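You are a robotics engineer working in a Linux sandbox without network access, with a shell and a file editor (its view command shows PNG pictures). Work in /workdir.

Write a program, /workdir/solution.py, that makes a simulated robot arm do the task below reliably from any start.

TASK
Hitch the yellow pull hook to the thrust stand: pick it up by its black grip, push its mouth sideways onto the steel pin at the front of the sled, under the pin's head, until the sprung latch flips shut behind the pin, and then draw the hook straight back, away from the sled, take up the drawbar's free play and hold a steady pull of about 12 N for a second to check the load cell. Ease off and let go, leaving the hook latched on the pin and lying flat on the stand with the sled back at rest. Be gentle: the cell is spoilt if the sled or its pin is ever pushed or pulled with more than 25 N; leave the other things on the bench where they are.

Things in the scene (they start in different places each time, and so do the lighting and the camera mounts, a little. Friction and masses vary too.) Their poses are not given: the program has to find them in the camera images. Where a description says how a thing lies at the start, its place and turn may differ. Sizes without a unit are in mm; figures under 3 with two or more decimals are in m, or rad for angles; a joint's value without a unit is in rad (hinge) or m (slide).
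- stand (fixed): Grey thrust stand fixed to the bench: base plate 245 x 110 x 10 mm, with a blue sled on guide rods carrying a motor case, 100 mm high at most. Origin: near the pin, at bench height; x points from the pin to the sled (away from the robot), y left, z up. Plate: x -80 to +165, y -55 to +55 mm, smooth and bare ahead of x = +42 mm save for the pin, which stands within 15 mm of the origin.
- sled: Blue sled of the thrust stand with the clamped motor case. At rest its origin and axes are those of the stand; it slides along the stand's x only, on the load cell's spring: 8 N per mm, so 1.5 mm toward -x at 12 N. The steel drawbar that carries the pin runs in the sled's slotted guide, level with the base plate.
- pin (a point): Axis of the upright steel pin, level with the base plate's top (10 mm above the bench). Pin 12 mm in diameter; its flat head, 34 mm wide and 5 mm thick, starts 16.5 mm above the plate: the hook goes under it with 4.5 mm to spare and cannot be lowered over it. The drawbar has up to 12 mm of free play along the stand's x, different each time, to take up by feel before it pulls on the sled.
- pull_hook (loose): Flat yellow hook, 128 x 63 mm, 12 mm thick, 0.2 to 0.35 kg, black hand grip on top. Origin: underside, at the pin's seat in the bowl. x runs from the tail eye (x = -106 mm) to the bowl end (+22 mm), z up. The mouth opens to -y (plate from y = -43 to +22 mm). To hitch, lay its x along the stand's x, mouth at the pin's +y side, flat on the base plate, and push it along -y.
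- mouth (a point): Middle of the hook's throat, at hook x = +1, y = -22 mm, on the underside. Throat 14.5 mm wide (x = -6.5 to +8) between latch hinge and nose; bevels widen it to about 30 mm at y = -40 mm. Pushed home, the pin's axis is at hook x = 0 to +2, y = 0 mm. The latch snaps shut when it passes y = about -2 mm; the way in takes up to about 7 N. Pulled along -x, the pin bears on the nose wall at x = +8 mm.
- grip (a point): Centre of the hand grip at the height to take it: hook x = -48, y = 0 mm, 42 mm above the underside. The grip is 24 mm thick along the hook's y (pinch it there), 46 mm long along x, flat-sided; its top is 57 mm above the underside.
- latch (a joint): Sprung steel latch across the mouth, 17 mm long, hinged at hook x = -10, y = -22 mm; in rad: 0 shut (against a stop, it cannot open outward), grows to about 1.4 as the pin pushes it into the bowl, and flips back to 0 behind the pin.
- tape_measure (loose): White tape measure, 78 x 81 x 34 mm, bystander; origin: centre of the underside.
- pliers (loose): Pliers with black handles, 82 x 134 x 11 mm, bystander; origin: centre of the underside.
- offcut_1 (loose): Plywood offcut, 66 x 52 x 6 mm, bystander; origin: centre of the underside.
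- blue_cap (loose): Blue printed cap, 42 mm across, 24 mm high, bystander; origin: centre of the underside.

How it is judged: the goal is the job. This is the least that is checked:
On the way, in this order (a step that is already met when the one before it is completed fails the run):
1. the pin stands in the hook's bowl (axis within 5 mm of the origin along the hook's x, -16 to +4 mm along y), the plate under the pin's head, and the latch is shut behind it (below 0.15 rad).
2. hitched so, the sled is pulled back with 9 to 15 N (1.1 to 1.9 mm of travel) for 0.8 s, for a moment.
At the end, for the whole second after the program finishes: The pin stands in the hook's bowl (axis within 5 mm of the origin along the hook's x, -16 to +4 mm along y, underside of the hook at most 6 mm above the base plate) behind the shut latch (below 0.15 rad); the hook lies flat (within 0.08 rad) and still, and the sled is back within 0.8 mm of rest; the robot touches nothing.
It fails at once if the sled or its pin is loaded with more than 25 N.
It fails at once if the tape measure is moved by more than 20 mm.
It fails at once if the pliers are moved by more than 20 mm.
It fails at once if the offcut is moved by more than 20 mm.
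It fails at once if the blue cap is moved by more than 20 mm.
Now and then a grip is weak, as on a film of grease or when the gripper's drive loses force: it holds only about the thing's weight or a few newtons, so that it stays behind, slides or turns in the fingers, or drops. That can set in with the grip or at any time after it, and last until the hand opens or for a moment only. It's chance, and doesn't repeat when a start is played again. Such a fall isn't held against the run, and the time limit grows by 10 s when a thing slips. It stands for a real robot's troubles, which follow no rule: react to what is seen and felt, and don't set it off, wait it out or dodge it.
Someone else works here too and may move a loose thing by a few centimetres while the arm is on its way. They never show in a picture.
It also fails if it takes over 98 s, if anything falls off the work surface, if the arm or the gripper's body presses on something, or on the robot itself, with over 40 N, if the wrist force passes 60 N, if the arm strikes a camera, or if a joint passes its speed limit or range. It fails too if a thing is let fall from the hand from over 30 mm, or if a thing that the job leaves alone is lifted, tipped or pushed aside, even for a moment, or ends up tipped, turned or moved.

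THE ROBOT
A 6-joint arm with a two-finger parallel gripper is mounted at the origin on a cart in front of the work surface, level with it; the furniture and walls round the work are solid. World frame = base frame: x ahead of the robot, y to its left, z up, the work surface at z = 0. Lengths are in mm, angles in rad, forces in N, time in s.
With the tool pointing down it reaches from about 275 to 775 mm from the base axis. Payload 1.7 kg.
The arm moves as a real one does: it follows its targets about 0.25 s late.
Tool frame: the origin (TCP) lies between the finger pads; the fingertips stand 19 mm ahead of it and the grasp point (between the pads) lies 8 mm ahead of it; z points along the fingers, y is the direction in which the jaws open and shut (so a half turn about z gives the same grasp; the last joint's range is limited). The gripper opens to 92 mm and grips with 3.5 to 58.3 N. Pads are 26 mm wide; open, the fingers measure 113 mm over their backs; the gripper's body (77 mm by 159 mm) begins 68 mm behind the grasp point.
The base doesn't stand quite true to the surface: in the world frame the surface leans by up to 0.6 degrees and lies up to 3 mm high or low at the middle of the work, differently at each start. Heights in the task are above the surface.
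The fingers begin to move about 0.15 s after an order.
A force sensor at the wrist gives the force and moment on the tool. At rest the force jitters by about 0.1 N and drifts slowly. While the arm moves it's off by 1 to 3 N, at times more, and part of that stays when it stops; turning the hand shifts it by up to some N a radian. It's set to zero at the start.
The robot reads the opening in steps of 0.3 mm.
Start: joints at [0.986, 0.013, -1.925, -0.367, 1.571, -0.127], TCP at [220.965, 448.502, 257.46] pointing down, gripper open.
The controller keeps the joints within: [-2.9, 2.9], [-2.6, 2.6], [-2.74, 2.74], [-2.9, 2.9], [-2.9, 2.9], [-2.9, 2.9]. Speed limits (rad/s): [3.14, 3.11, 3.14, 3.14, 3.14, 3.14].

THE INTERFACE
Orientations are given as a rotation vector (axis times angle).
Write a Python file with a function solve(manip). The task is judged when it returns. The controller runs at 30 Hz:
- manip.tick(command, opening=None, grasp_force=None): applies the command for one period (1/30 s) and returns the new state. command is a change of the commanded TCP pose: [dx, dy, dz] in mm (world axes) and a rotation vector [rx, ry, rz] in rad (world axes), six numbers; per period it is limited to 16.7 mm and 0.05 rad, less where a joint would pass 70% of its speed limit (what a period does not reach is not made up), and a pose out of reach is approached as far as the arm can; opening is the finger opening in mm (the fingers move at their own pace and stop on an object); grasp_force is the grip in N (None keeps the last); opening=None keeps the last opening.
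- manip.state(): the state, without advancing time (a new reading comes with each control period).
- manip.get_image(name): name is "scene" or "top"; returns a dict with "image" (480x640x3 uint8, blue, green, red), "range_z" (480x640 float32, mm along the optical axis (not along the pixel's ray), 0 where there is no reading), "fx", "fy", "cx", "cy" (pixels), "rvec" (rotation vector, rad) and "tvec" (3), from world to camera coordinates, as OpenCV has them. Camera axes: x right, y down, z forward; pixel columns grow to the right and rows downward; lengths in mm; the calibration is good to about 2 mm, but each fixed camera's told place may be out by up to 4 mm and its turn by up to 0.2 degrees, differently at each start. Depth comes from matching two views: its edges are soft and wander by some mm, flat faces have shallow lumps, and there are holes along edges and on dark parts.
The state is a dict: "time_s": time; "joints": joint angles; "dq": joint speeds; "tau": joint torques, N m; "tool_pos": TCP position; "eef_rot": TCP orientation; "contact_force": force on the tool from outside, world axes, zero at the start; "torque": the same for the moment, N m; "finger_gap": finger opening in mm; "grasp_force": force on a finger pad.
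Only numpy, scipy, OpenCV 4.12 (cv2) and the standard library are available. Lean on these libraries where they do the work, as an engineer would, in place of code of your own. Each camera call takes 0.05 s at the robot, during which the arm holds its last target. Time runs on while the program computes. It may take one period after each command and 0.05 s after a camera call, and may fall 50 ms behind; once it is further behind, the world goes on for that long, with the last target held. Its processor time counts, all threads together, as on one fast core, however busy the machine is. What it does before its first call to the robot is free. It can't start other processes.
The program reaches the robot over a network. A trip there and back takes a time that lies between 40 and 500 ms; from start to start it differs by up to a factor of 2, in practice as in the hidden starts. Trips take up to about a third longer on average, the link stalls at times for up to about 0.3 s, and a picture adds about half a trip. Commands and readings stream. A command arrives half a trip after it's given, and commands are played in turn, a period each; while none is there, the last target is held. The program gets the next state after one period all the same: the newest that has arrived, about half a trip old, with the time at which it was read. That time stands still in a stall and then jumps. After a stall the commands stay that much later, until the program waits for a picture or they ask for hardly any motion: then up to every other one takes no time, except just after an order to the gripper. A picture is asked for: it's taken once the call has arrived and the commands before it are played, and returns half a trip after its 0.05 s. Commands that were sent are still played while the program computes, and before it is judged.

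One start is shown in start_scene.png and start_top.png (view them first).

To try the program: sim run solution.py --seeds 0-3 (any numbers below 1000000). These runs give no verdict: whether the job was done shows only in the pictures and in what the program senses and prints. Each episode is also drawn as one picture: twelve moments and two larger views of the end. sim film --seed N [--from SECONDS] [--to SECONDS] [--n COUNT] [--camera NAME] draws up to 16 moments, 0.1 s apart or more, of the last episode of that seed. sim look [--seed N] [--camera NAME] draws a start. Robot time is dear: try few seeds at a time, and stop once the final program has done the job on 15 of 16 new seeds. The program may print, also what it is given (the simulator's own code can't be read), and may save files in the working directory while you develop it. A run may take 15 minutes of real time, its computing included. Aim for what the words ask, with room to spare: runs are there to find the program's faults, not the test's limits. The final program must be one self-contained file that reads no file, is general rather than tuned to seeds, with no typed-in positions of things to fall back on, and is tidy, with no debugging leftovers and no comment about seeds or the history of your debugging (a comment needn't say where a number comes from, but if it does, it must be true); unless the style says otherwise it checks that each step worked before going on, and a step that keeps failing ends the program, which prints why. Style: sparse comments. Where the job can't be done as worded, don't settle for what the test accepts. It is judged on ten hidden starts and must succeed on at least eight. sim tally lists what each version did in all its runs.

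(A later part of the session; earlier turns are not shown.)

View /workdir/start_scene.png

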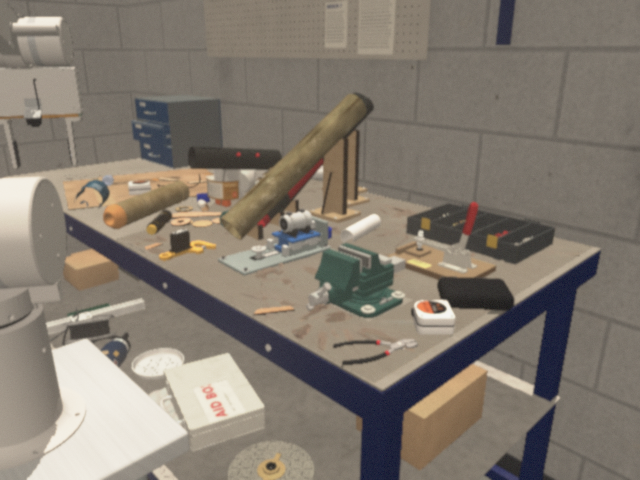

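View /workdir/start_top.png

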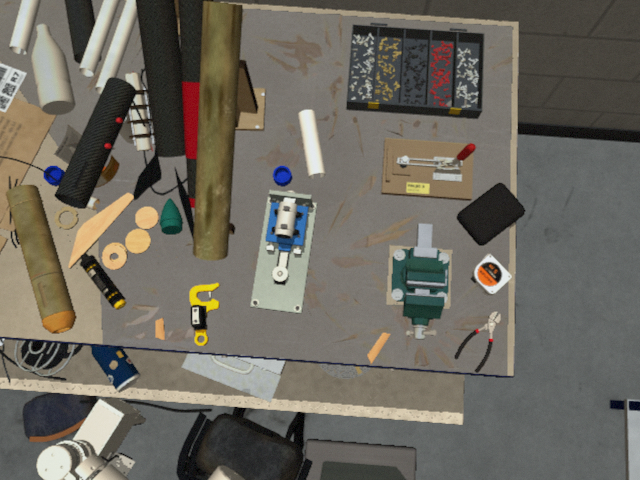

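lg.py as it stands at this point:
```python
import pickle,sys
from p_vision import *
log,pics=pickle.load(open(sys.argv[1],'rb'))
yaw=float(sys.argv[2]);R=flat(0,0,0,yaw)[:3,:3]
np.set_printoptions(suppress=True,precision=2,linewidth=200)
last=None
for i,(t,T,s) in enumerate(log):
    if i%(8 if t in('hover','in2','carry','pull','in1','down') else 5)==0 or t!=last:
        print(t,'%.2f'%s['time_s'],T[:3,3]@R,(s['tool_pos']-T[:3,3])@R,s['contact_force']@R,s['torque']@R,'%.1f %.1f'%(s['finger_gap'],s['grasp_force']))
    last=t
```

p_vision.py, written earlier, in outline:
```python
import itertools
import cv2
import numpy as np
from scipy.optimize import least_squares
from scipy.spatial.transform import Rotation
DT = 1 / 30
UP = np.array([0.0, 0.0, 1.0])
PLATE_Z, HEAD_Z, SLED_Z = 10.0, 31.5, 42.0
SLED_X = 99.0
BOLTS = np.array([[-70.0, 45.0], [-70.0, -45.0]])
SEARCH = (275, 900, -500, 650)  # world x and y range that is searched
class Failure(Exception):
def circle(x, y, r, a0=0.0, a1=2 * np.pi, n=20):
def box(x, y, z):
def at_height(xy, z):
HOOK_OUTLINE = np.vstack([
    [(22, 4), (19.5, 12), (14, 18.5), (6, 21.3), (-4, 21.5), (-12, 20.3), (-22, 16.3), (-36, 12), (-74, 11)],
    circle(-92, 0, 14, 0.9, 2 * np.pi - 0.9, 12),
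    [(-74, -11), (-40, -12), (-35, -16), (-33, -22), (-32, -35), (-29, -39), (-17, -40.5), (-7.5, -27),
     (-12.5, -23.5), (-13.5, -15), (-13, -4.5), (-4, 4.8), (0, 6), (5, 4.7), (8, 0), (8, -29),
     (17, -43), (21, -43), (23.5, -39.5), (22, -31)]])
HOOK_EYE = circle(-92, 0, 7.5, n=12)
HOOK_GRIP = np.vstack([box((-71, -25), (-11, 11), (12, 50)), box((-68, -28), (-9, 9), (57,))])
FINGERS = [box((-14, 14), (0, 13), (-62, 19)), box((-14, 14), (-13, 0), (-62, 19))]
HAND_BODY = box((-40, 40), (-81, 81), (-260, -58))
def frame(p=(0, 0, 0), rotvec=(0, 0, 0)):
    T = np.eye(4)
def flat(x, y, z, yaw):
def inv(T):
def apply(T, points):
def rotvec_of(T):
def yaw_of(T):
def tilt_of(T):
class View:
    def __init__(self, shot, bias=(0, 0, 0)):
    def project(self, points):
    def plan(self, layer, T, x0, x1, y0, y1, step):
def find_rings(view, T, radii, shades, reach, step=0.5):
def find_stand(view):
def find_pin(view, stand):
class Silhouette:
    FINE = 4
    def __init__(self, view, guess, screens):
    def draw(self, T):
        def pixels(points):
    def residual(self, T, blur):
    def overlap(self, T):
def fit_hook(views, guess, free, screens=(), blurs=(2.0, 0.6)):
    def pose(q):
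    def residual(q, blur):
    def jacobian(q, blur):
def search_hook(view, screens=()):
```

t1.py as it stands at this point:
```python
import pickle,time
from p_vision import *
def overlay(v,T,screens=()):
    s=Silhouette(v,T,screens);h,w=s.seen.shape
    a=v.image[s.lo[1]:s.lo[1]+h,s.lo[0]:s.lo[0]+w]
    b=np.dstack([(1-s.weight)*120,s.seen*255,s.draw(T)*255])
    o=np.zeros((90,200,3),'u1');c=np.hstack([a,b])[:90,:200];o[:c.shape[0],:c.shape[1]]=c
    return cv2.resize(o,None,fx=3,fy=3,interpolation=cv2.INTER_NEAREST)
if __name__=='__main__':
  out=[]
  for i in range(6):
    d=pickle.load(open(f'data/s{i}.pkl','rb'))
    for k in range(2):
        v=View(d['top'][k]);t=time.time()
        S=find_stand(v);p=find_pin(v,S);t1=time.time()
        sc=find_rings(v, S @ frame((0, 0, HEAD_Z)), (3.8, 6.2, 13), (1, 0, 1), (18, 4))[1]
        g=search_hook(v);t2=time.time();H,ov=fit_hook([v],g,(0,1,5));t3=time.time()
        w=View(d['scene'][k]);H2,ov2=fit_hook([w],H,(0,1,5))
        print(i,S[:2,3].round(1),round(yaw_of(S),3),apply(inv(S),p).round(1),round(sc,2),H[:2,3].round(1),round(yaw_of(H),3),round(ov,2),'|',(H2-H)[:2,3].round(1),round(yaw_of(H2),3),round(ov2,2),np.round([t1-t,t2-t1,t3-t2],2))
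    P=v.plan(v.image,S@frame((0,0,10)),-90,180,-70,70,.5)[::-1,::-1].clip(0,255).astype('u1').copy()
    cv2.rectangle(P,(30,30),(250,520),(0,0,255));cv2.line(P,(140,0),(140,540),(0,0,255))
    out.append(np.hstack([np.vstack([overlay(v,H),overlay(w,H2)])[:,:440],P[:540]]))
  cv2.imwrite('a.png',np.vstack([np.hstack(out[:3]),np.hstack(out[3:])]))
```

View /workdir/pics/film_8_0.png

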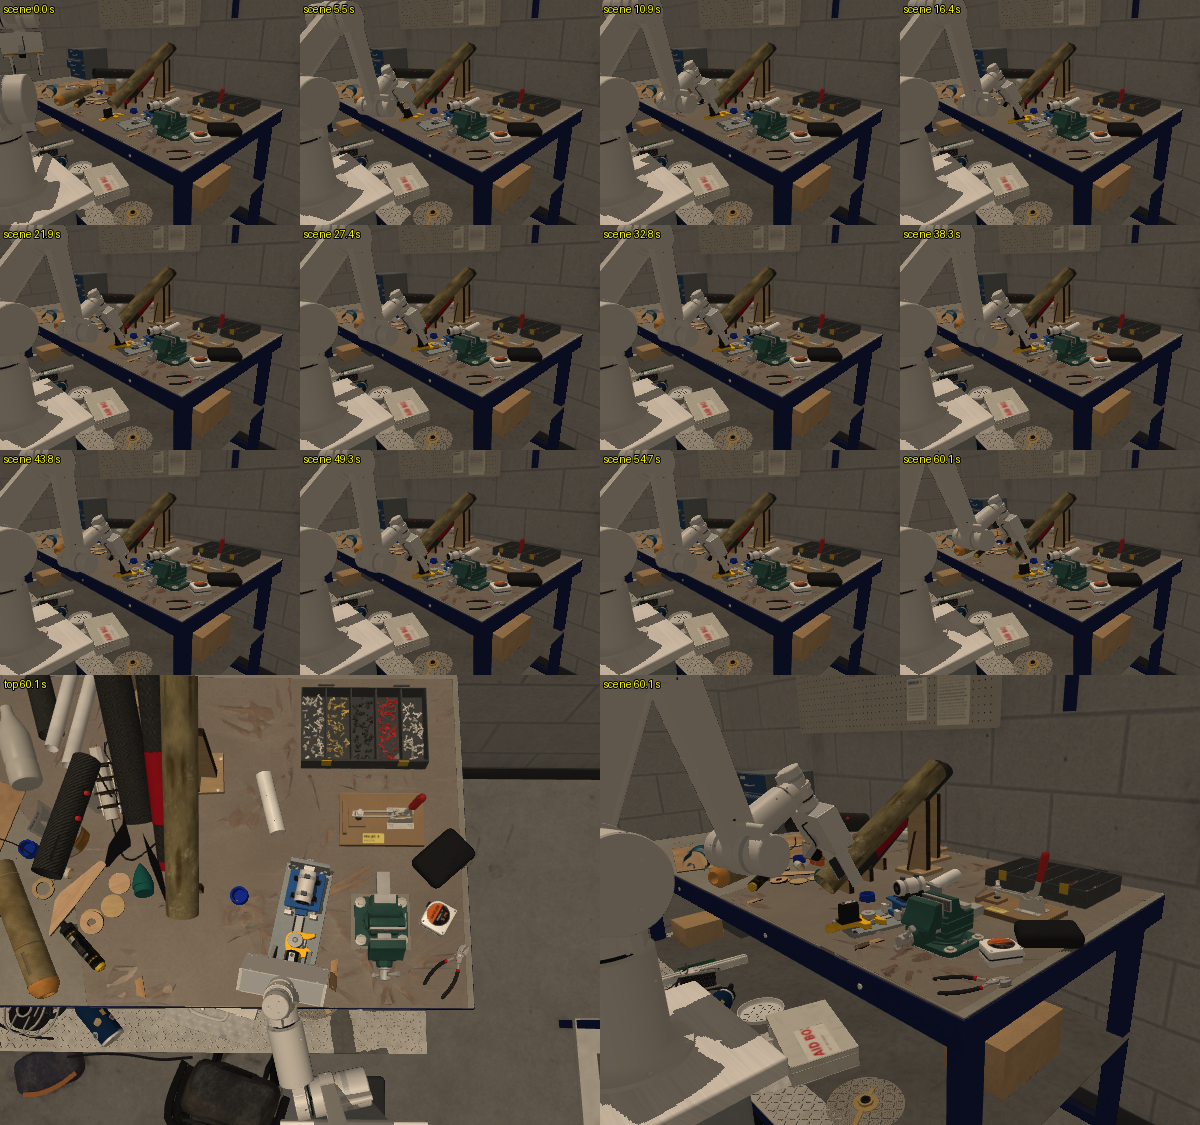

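```bash
cd /workdir; python3 lg.py data/e_11106.pkl 0.187 | awk 'NR%3==0' | sed -n '14,200p'; cat > t2.py <<'E'
import pickle,sys
from p_vision import *
from t1 import overlay
np.set_printoptions(suppress=True,precision=3,linewidth=200)
GRASP=frame((-48,0,40))@frame(rotvec=(0,-.45,0))@frame(rotvec=(np.pi,0,0))@frame((0,0,-8))
rows=[]
for fn in ('data/e_11692.pkl','data/e_11106.pkl'):
  log,pics=pickle.load(open(fn,'rb'))
  J=np.array([s['joints'] for _,_,s in log]);print(J.min(0),J.max(0))
  S=find_stand(View(pics[0][1][0]));out=[]
  for tag,p,s in pics[3:-1]:
    T=frame(s['tool_pos'],s['eef_rot']);g=T@inv(GRASP);gap=s['finger_gap']/2
    top,sc=View(p[0]),View(p[1]);pin=find_pin(top,S)
    scr=[apply(T,HAND_BODY),apply(T,FINGERS[0]+(0,gap,0)),apply(T,FINGERS[1]-(0,gap,0)),np.vstack([at_height(circle(*pin[:2],17),z) for z in(26.5,31.5)])]
    H,o=fit_hook([top],g,(0,1,5),scr)
    H2,o2=fit_hook([sc],H,(0,2,4),scr);e=inv(g)@H;e2=inv(H)@H2
    print(tag,e[:3,3],rotvec_of(e),round(o,2),'|',apply(e2,[-45,0,6])-[-45,0,6],rotvec_of(e2),round(o2,2),'pin',apply(inv(H),pin),apply(inv(S),pin))
    if tag in('close','carry','in1','back'):
        a=top.plan(top.image,H@frame((0,0,10)),-60,40,-55,35,.25)[::-1,::-1].clip(0,255).astype('u1')
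        o=np.vstack([overlay(top,H,scr)[:,:500],overlay(sc,H2,scr)[:170,:500],np.pad(a,((0,0),(0,500-a.shape[1]),(0,0)))]);out.append(o)
  rows.append(np.hstack(out))
cv2.imwrite('a.png',np.vstack(rows))
E
python3 t2.py
```

View /workdir/a.png

```text
carry 10.43 [526.6  127.15  69.2 ] [-0.24 30.75  1.72] [-2.24  0.65 -3.08] [0.12 0.57 0.01] 23.9 49.3
carry 11.22 [528.38  58.47  69.2 ] [ 0.59 15.45  2.65] [-2.05  0.59 -3.49] [-0.01  0.58 -0.01] 23.9 49.3
carry 12.03 [528.38  58.47  69.2 ] [0.17 0.29 0.55] [-1.81 -0.22 -3.81] [0.01 0.59 0.  ] 23.9 49.3
touch 12.80 [526.61  58.47  69.  ] [1.08 0.15 0.54] [-1.99  0.14 -3.42] [ 0.    0.57 -0.01] 23.9 49.3
touch 13.30 [526.61  58.47  67.5 ] [0.08 0.16 1.44] [-1.69  0.59 -3.25] [ 0.01  0.58 -0.01] 23.9 49.3
touch 13.80 [526.61  58.47  66.  ] [-0.65  0.16  0.86] [-1.63  0.22 -3.76] [-0.    0.6   0.01] 23.9 49.3
touch 14.30 [526.61  58.47  64.5 ] [0.1  0.19 1.4 ] [-1.81  0.33 -3.56] [-0.    0.58  0.02] 23.9 49.3
touch 14.80 [526.61  58.47  63.  ] [0.16 0.19 1.45] [-1.89  0.4  -3.68] [0.02 0.61 0.01] 23.9 49.3
touch 15.30 [526.61  58.47  61.5 ] [0.16 0.19 1.45] [-2.27  0.38 -3.88] [-0.    0.59 -0.  ] 23.9 49.3
touch 15.80 [526.61  58.47  60.  ] [0.16 0.19 1.45] [-1.99  0.17 -3.99] [-0.   0.6 -0. ] 23.9 49.3
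touch 16.30 [526.61  58.47  58.5 ] [0.16 0.19 1.44] [-2.24  0.42 -3.53] [0.01 0.57 0.  ] 23.9 49.3
touch 16.80 [526.61  58.47  57.  ] [0.15 0.19 1.44] [-2.28  0.13 -3.43] [ 0.    0.58 -0.  ] 23.9 49.3
touch 17.30 [526.61  58.47  55.5 ] [0.49 0.19 2.03] [-3.02  0.51  0.03] [-0.02  0.48 -0.  ] 23.9 49.3
touch 17.80 [526.61  58.47  55.3 ] [1.06 0.16 2.16] [-4.39  0.82  6.57] [-0.05  0.23 -0.01] 23.9 49.3
up 18.20 [526.61  58.47  55.37] [1.06 0.16 2.09] [-4.38  0.88  7.06] [-0.02  0.25  0.01] 23.9 49.3
up 18.63 [526.61  58.47  56.24] [1.06 0.16 1.22] [-4.25  1.02  7.03] [-0.03  0.26  0.01] 23.9 49.3
up 19.13 [526.61  58.47  57.24] [1.07 0.16 0.22] [-4.26  0.86  7.07] [-0.02  0.26  0.02] 23.9 49.3
up 19.63 [526.61  58.47  58.24] [ 0.89  0.13 -0.7 ] [-1.18  0.13  0.33] [-0.05  0.08  0.  ] 23.9 49.3
up 20.13 [526.61  58.47  58.3 ] [-0.12  0.14 -0.02] [-2.23  0.06 -3.59] [-0.01  0.58  0.01] 23.9 49.3
in1 20.90 [526.61  55.14  58.3 ] [0.09 2.68 0.32] [-2.26 -0.68 -4.11] [ 0.01  0.57 -0.  ] 23.9 49.3
in1 21.70 [526.61  47.14  58.3 ] [0.14 3.26 0.46] [-2.04  0.07 -3.21] [-0.01  0.58  0.  ] 23.9 49.3
in1 22.50 [526.62  39.14  58.3 ] [0.16 3.27 0.51] [-2.27  0.17 -3.21] [ 0.01  0.59 -0.  ] 23.9 49.3
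in1 23.30 [526.62  31.14  58.3 ] [0.15 3.28 0.5 ] [-1.66  0.47 -3.21] [-0.    0.58 -0.01] 23.9 49.3
in1 24.10 [526.62  23.8   58.3 ] [0.15 2.61 0.51] [-2.43 -0.07 -3.62] [-0.    0.59  0.  ] 23.9 49.3
in2 24.94 [526.62  23.55  58.3 ] [0.12 0.64 0.47] [-2.46  3.18 -3.43] [0.58 0.71 0.36] 23.9 49.2
in2 25.74 [526.63  21.55  58.3 ] [0.11 0.85 0.44] [-2.3   3.64 -3.59] [0.72 0.72 0.46] 23.9 49.2
in2 26.54 [526.63  19.55  58.3 ] [0.17 1.03 0.54] [-2.74  4.53 -3.99] [0.89 0.77 0.56] 23.9 49.2
in2 27.34 [526.63  17.55  58.3 ] [0.15 1.   0.5 ] [-2.29  4.75 -3.59] [0.97 0.69 0.59] 23.9 49.2
in2 28.14 [526.63  15.55  58.3 ] [0.17 0.99 0.61] [-2.32  5.13 -3.49] [1.04 0.73 0.67] 23.9 49.2
in2 28.94 [526.63  13.55  58.3 ] [0.24 0.98 0.6 ] [-2.22  5.14 -3.45] [1.03 0.7  0.66] 23.9 49.2
in2 29.74 [526.63  11.55  58.3 ] [0.19 0.88 0.66] [-2.38  4.93 -3.65] [0.95 0.7  0.62] 23.9 49.2
in2 30.54 [526.63   9.55  58.3 ] [0.19 0.89 0.62] [-2.11  4.58 -3.54] [0.84 0.68 0.55] 23.9 49.2
in2 31.34 [526.63   7.55  58.3 ] [0.18 0.88 0.57] [-2.65  3.71 -3.43] [0.73 0.69 0.48] 23.9 49.2
in2 32.14 [526.63   5.55  58.3 ] [0.18 0.86 0.64] [-2.61  3.3  -3.95] [0.61 0.73 0.39] 23.9 49.2
in2 32.94 [526.63   3.55  58.3 ] [0.2  0.86 0.55] [-2.59  2.92 -3.02] [0.49 0.7  0.33] 23.9 49.2
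in2 33.74 [526.63   1.55  58.3 ] [0.16 0.82 0.44] [-2.86  1.69 -3.5 ] [0.27 0.71 0.18] 23.9 49.3
in2 34.54 [526.64  -0.45  58.3 ] [0.19 0.78 0.56] [-2.61  0.28 -3.23] [0.02 0.73 0.01] 23.9 49.3
in2 35.34 [526.64  -2.45  58.3 ] [0.22 1.41 0.57] [-1.96  0.25 -3.28] [0.   0.57 0.01] 23.9 49.3
in2 36.14 [526.64  -4.45  58.3 ] [0.12 0.9  0.55] [-2.2   0.33 -3.35] [0.01 0.58 0.  ] 23.9 49.3
in2 36.94 [526.64  -6.45  58.3 ] [0.14 1.15 0.49] [-2.26  1.15 -3.27] [0.21 0.55 0.12] 23.9 49.3
in2 37.74 [526.64  -8.45  58.3 ] [0.16 2.45 0.36] [-2.28  7.33 -3.61] [1.5  0.66 1.02] 23.9 49.2
in2 38.54 [526.64 -10.45  58.3 ] [0.19 3.61 0.28] [-1.23 10.64 -3.83] [2.22 0.59 1.47] 23.9 49.7
in2 39.34 [526.64 -11.86  58.3 ] [0.2  4.31 0.22] [-1.84 14.37 -2.61] [2.88 0.52 1.92] 23.9 50.0
back 40.30 [526.64 -11.8   58.3 ] [0.21 4.19 0.22] [-2.09 14.55 -2.85] [2.96 0.54 1.97] 23.9 50.0
back 40.77 [526.64 -10.86  58.3 ] [0.21 3.26 0.23] [-1.87 14.78 -2.62] [2.95 0.55 1.98] 23.9 50.0
back 41.27 [526.64  -9.86  58.3 ] [0.22 2.25 0.23] [-2.02 14.73 -2.59] [2.95 0.55 1.96] 23.9 50.0
back 41.77 [526.64  -8.86  58.3 ] [0.22 1.24 0.23] [-2.37 14.26 -2.34] [2.89 0.54 1.92] 23.9 50.0
back 42.27 [526.64  -8.86  58.3 ] [0.22 1.25 0.23] [-2.47 15.28 -2.19] [3.04 0.53 2.02] 23.9 50.0
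back 42.77 [526.64  -8.86  58.3 ] [0.21 1.25 0.22] [-2.36 15.06 -2.37] [3.04 0.54 2.03] 23.9 50.0
pull 43.48 [526.04  -8.87  58.3 ] [0.72 1.27 0.18] [-1.68 14.96 -1.17] [2.99 0.29 2.  ] 23.9 50.0
pull 44.27 [524.84  -8.87  58.3 ] [0.96 1.34 0.16] [-0.98 13.74 -0.66] [ 2.81 -0.    1.85] 23.9 50.0
pull 45.08 [523.64  -8.87  58.3 ] [0.98 1.42 0.18] [-0.95 12.78 -0.98] [2.63 0.01 1.72] 23.9 50.0
pull 45.88 [522.44  -8.87  58.3 ] [ 1.08  1.5  -0.07] [ 3.69 11.52 -4.48] [ 2.4  -0.43  1.57] 23.9 50.0
pull 46.67 [521.94  -8.87  58.3 ] [ 0.94  1.56 -0.01] [ 7.66 10.85 -6.7 ] [ 2.23 -0.95  1.48] 23.9 50.0
pull 47.48 [521.94  -8.87  58.3 ] [ 0.92  1.56 -0.02] [ 7.77 10.83 -6.93] [ 2.22 -0.96  1.47] 23.9 50.0
ease 48.56 [522.01  -8.87  58.3 ] [ 0.85  1.56 -0.02] [ 7.89 10.93 -6.88] [ 2.22 -0.95  1.45] 23.9 50.0
ease 49.06 [523.01  -8.87  58.3 ] [-0.14  1.56 -0.02] [ 7.94 10.75 -6.85] [ 2.22 -0.93  1.48] 23.9 50.0
ease 49.56 [524.01  -8.87  58.3 ] [-1.01  1.54  0.03] [ 6.88 11.37 -6.93] [ 2.32 -0.71  1.53] 23.9 50.0
ease 50.06 [525.01  -8.87  58.3 ] [-1.35  1.45 -0.  ] [ 2.07 12.59 -3.79] [ 2.61 -0.17  1.76] 23.9 50.0
ease 50.56 [525.94  -8.87  58.3 ] [-1.61  1.37 -0.05] [-2.39 14.09 -0.73] [2.92 0.37 1.96] 23.9 50.0
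ease 51.06 [525.94  -8.87  58.3 ] [-1.13  1.31 -0.06] [-2.53 15.22 -0.66] [3.13 0.41 2.09] 23.9 50.0
set 51.56 [525.94  -8.87  58.24] [-1.12  1.31  0.01] [-2.5  15.18 -0.72] [3.14 0.39 2.09] 23.9 50.0
set 52.06 [525.94  -8.87  57.24] [-1.02  1.27  1.05] [-2.51 14.38 -2.79] [2.93 0.63 1.95] 23.9 50.1
set 52.56 [525.94  -8.87  56.24] [-0.74  1.22  2.04] [-2.4  14.   -2.08] [2.88 0.6  1.91] 23.9 50.1
set 53.06 [525.94  -8.87  55.24] [-0.16  1.16  2.73] [-2.59 15.35  0.1 ] [3.14 0.26 2.11] 23.9 50.1
open 53.39 [525.94  -8.87  54.77] [0.02 1.13 2.89] [-3.1  15.96  1.95] [3.26 0.23 2.18] 23.9 50.1
open 53.89 [525.94  -8.87  54.77] [ 0.07 -1.08  0.89] [-2.15 -0.19 -0.17] [-0.02  0.29 -0.01] 60.0 0.0
open 54.39 [525.94  -8.87  57.01] [ 0.13 -0.45 -1.72] [-2.03 -0.14 -0.28] [-0.    0.29 -0.01] 60.0 0.0
open 54.89 [525.94  -8.87 106.61] [  0.49   0.09 -33.82] [-2.3  -0.72 -1.2 ] [-0.01  0.27  0.01] 60.0 0.0
open 55.39 [525.94  -8.87 134.77] [ 1.18  0.02 -9.34] [-2.38  0.32  0.05] [ 0.    0.28 -0.01] 60.0 0.0
[ 0.211  0.013 -2.35  -1.967  1.35  -0.127] [ 0.986  0.903 -1.925 -0.367  1.571  0.482]
close [-0.128 -0.069 -0.   ] [-0.     0.     0.005] 0.89 | [-0.92   0.     8.057] [0.    0.003 0.   ] 0.84 pin [ -40.494 -161.242    9.452] [-7.5 -0.5 10. ]
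lift [-0.266  0.178 -0.   ] [0.    0.    0.018] 0.89 | [-1.615  0.     7.515] [-0.     0.003 -0.   ] 0.89 pin [ -42.378 -160.971  -12.494] [-7.5 -0.5 10. ]
carry [-0.924  1.105  0.   ] [-0.     0.     0.007] 0.91 | [-1.469  0.     6.827] [ 0.    -0.003 -0.   ] 0.88 pin [  1.35  -61.325 -12.59 ] [-7.5 -0.5 10. ]
up [-0.741  1.063 -0.   ] [-0.    -0.    -0.001] 0.9 | [-1.424 -0.     6.412] [0.    0.003 0.   ] 0.89 pin [  1.093 -61.141  -0.813] [-7.5 -0.5 10. ]
in1 [-1.088  1.104 -0.   ] [ 0.    -0.     0.012] 0.92 | [-1.194  0.     6.364] [0.    0.011 0.   ] 0.91 pin [  0.859 -30.305  -1.122] [-7.5 -0.5 10. ]
in2 [-1.319  1.153 -0.   ] [0.    0.    0.033] 0.91 | [-1.015 -0.     6.825] [0.    0.008 0.   ] 0.9 pin [ 3.29  -0.02  -1.345] [-6.5 -0.5 10. ]
back [-1.543  1.284 -0.   ] [ 0.    -0.     0.042] 0.92 | [-0.91  -0.     6.868] [0.    0.009 0.   ] 0.9 pin [ 3.358 -0.174 -1.285] [-6.5 -0.5 10. ]
pull [-1.199  1.427 -0.   ] [ 0.    -0.     0.035] 0.92 | [-1.021 -0.     6.826] [-0.     0.001 -0.   ] 0.9 pin [ 3.323 -0.228 -1.253] [-13.5  -0.5  10. ]
[ 0.02   0.011 -2.311 -1.97   1.349 -0.157] [ 0.986  0.87  -1.926 -0.367  1.653  0.484]
close [ 0.152  4.371 -0.   ] [ 0.    -0.    -0.003] 0.9 | [7.438 0.    0.605] [ 0.     0.003 -0.   ] 0.86 pin [  37.829 -163.224    9.505] [-11.5  -1.   10. ]
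lift [0.257 4.304 0.   ] [-0.    -0.     0.008] 0.9 | [ 7.391 -0.    -0.025] [-0.     0.009 -0.   ] 0.9 pin [  35.854 -163.228  -12.629] [-11.5  -1.   10. ]
carry [1.546 4.728 0.   ] [-0.     0.    -0.009] 0.91 | [10.345  0.    -2.065] [-0.     0.005  0.   ] 0.92 pin [ -0.166 -64.9   -12.591] [-11.5  -1.   10. ]
up [1.397 4.814 0.   ] [-0.    -0.    -0.002] 0.91 | [ 9.081  0.    -1.633] [-0.     0.005  0.   ] 0.92 pin [  1.473 -64.928  -1.418] [-11.5  -1.   10. ]
in1 [ 1.229  4.926 -0.   ] [-0.     0.     0.003] 0.92 | [10.029  0.    -2.274] [ 0.     0.008 -0.   ] 0.91 pin [  1.274 -30.764  -1.615] [-11.5  -1.   10. ]
in2 [1.226 5.992 0.   ] [0.    0.    0.032] 0.91 | [10.077  0.    -2.496] [ 0.     0.018 -0.   ] 0.91 pin [ 2.796 -0.328 -1.456] [-10.   -0.5  10. ]
back [ 1.196  5.995 -0.   ] [ 0.   -0.    0.03] 0.91 | [10.586  0.    -2.655] [0.    0.014 0.   ] 0.91 pin [ 2.818 -0.233 -1.455] [-10.   -0.5  10. ]
pull [1.218 5.769 0.   ] [ 0.    -0.     0.032] 0.91 | [ 9.783 -0.    -2.259] [0.    0.017 0.   ] 0.91 pin [ 3.344 -0.227 -1.132] [-13.5  -0.5  10. ]
```

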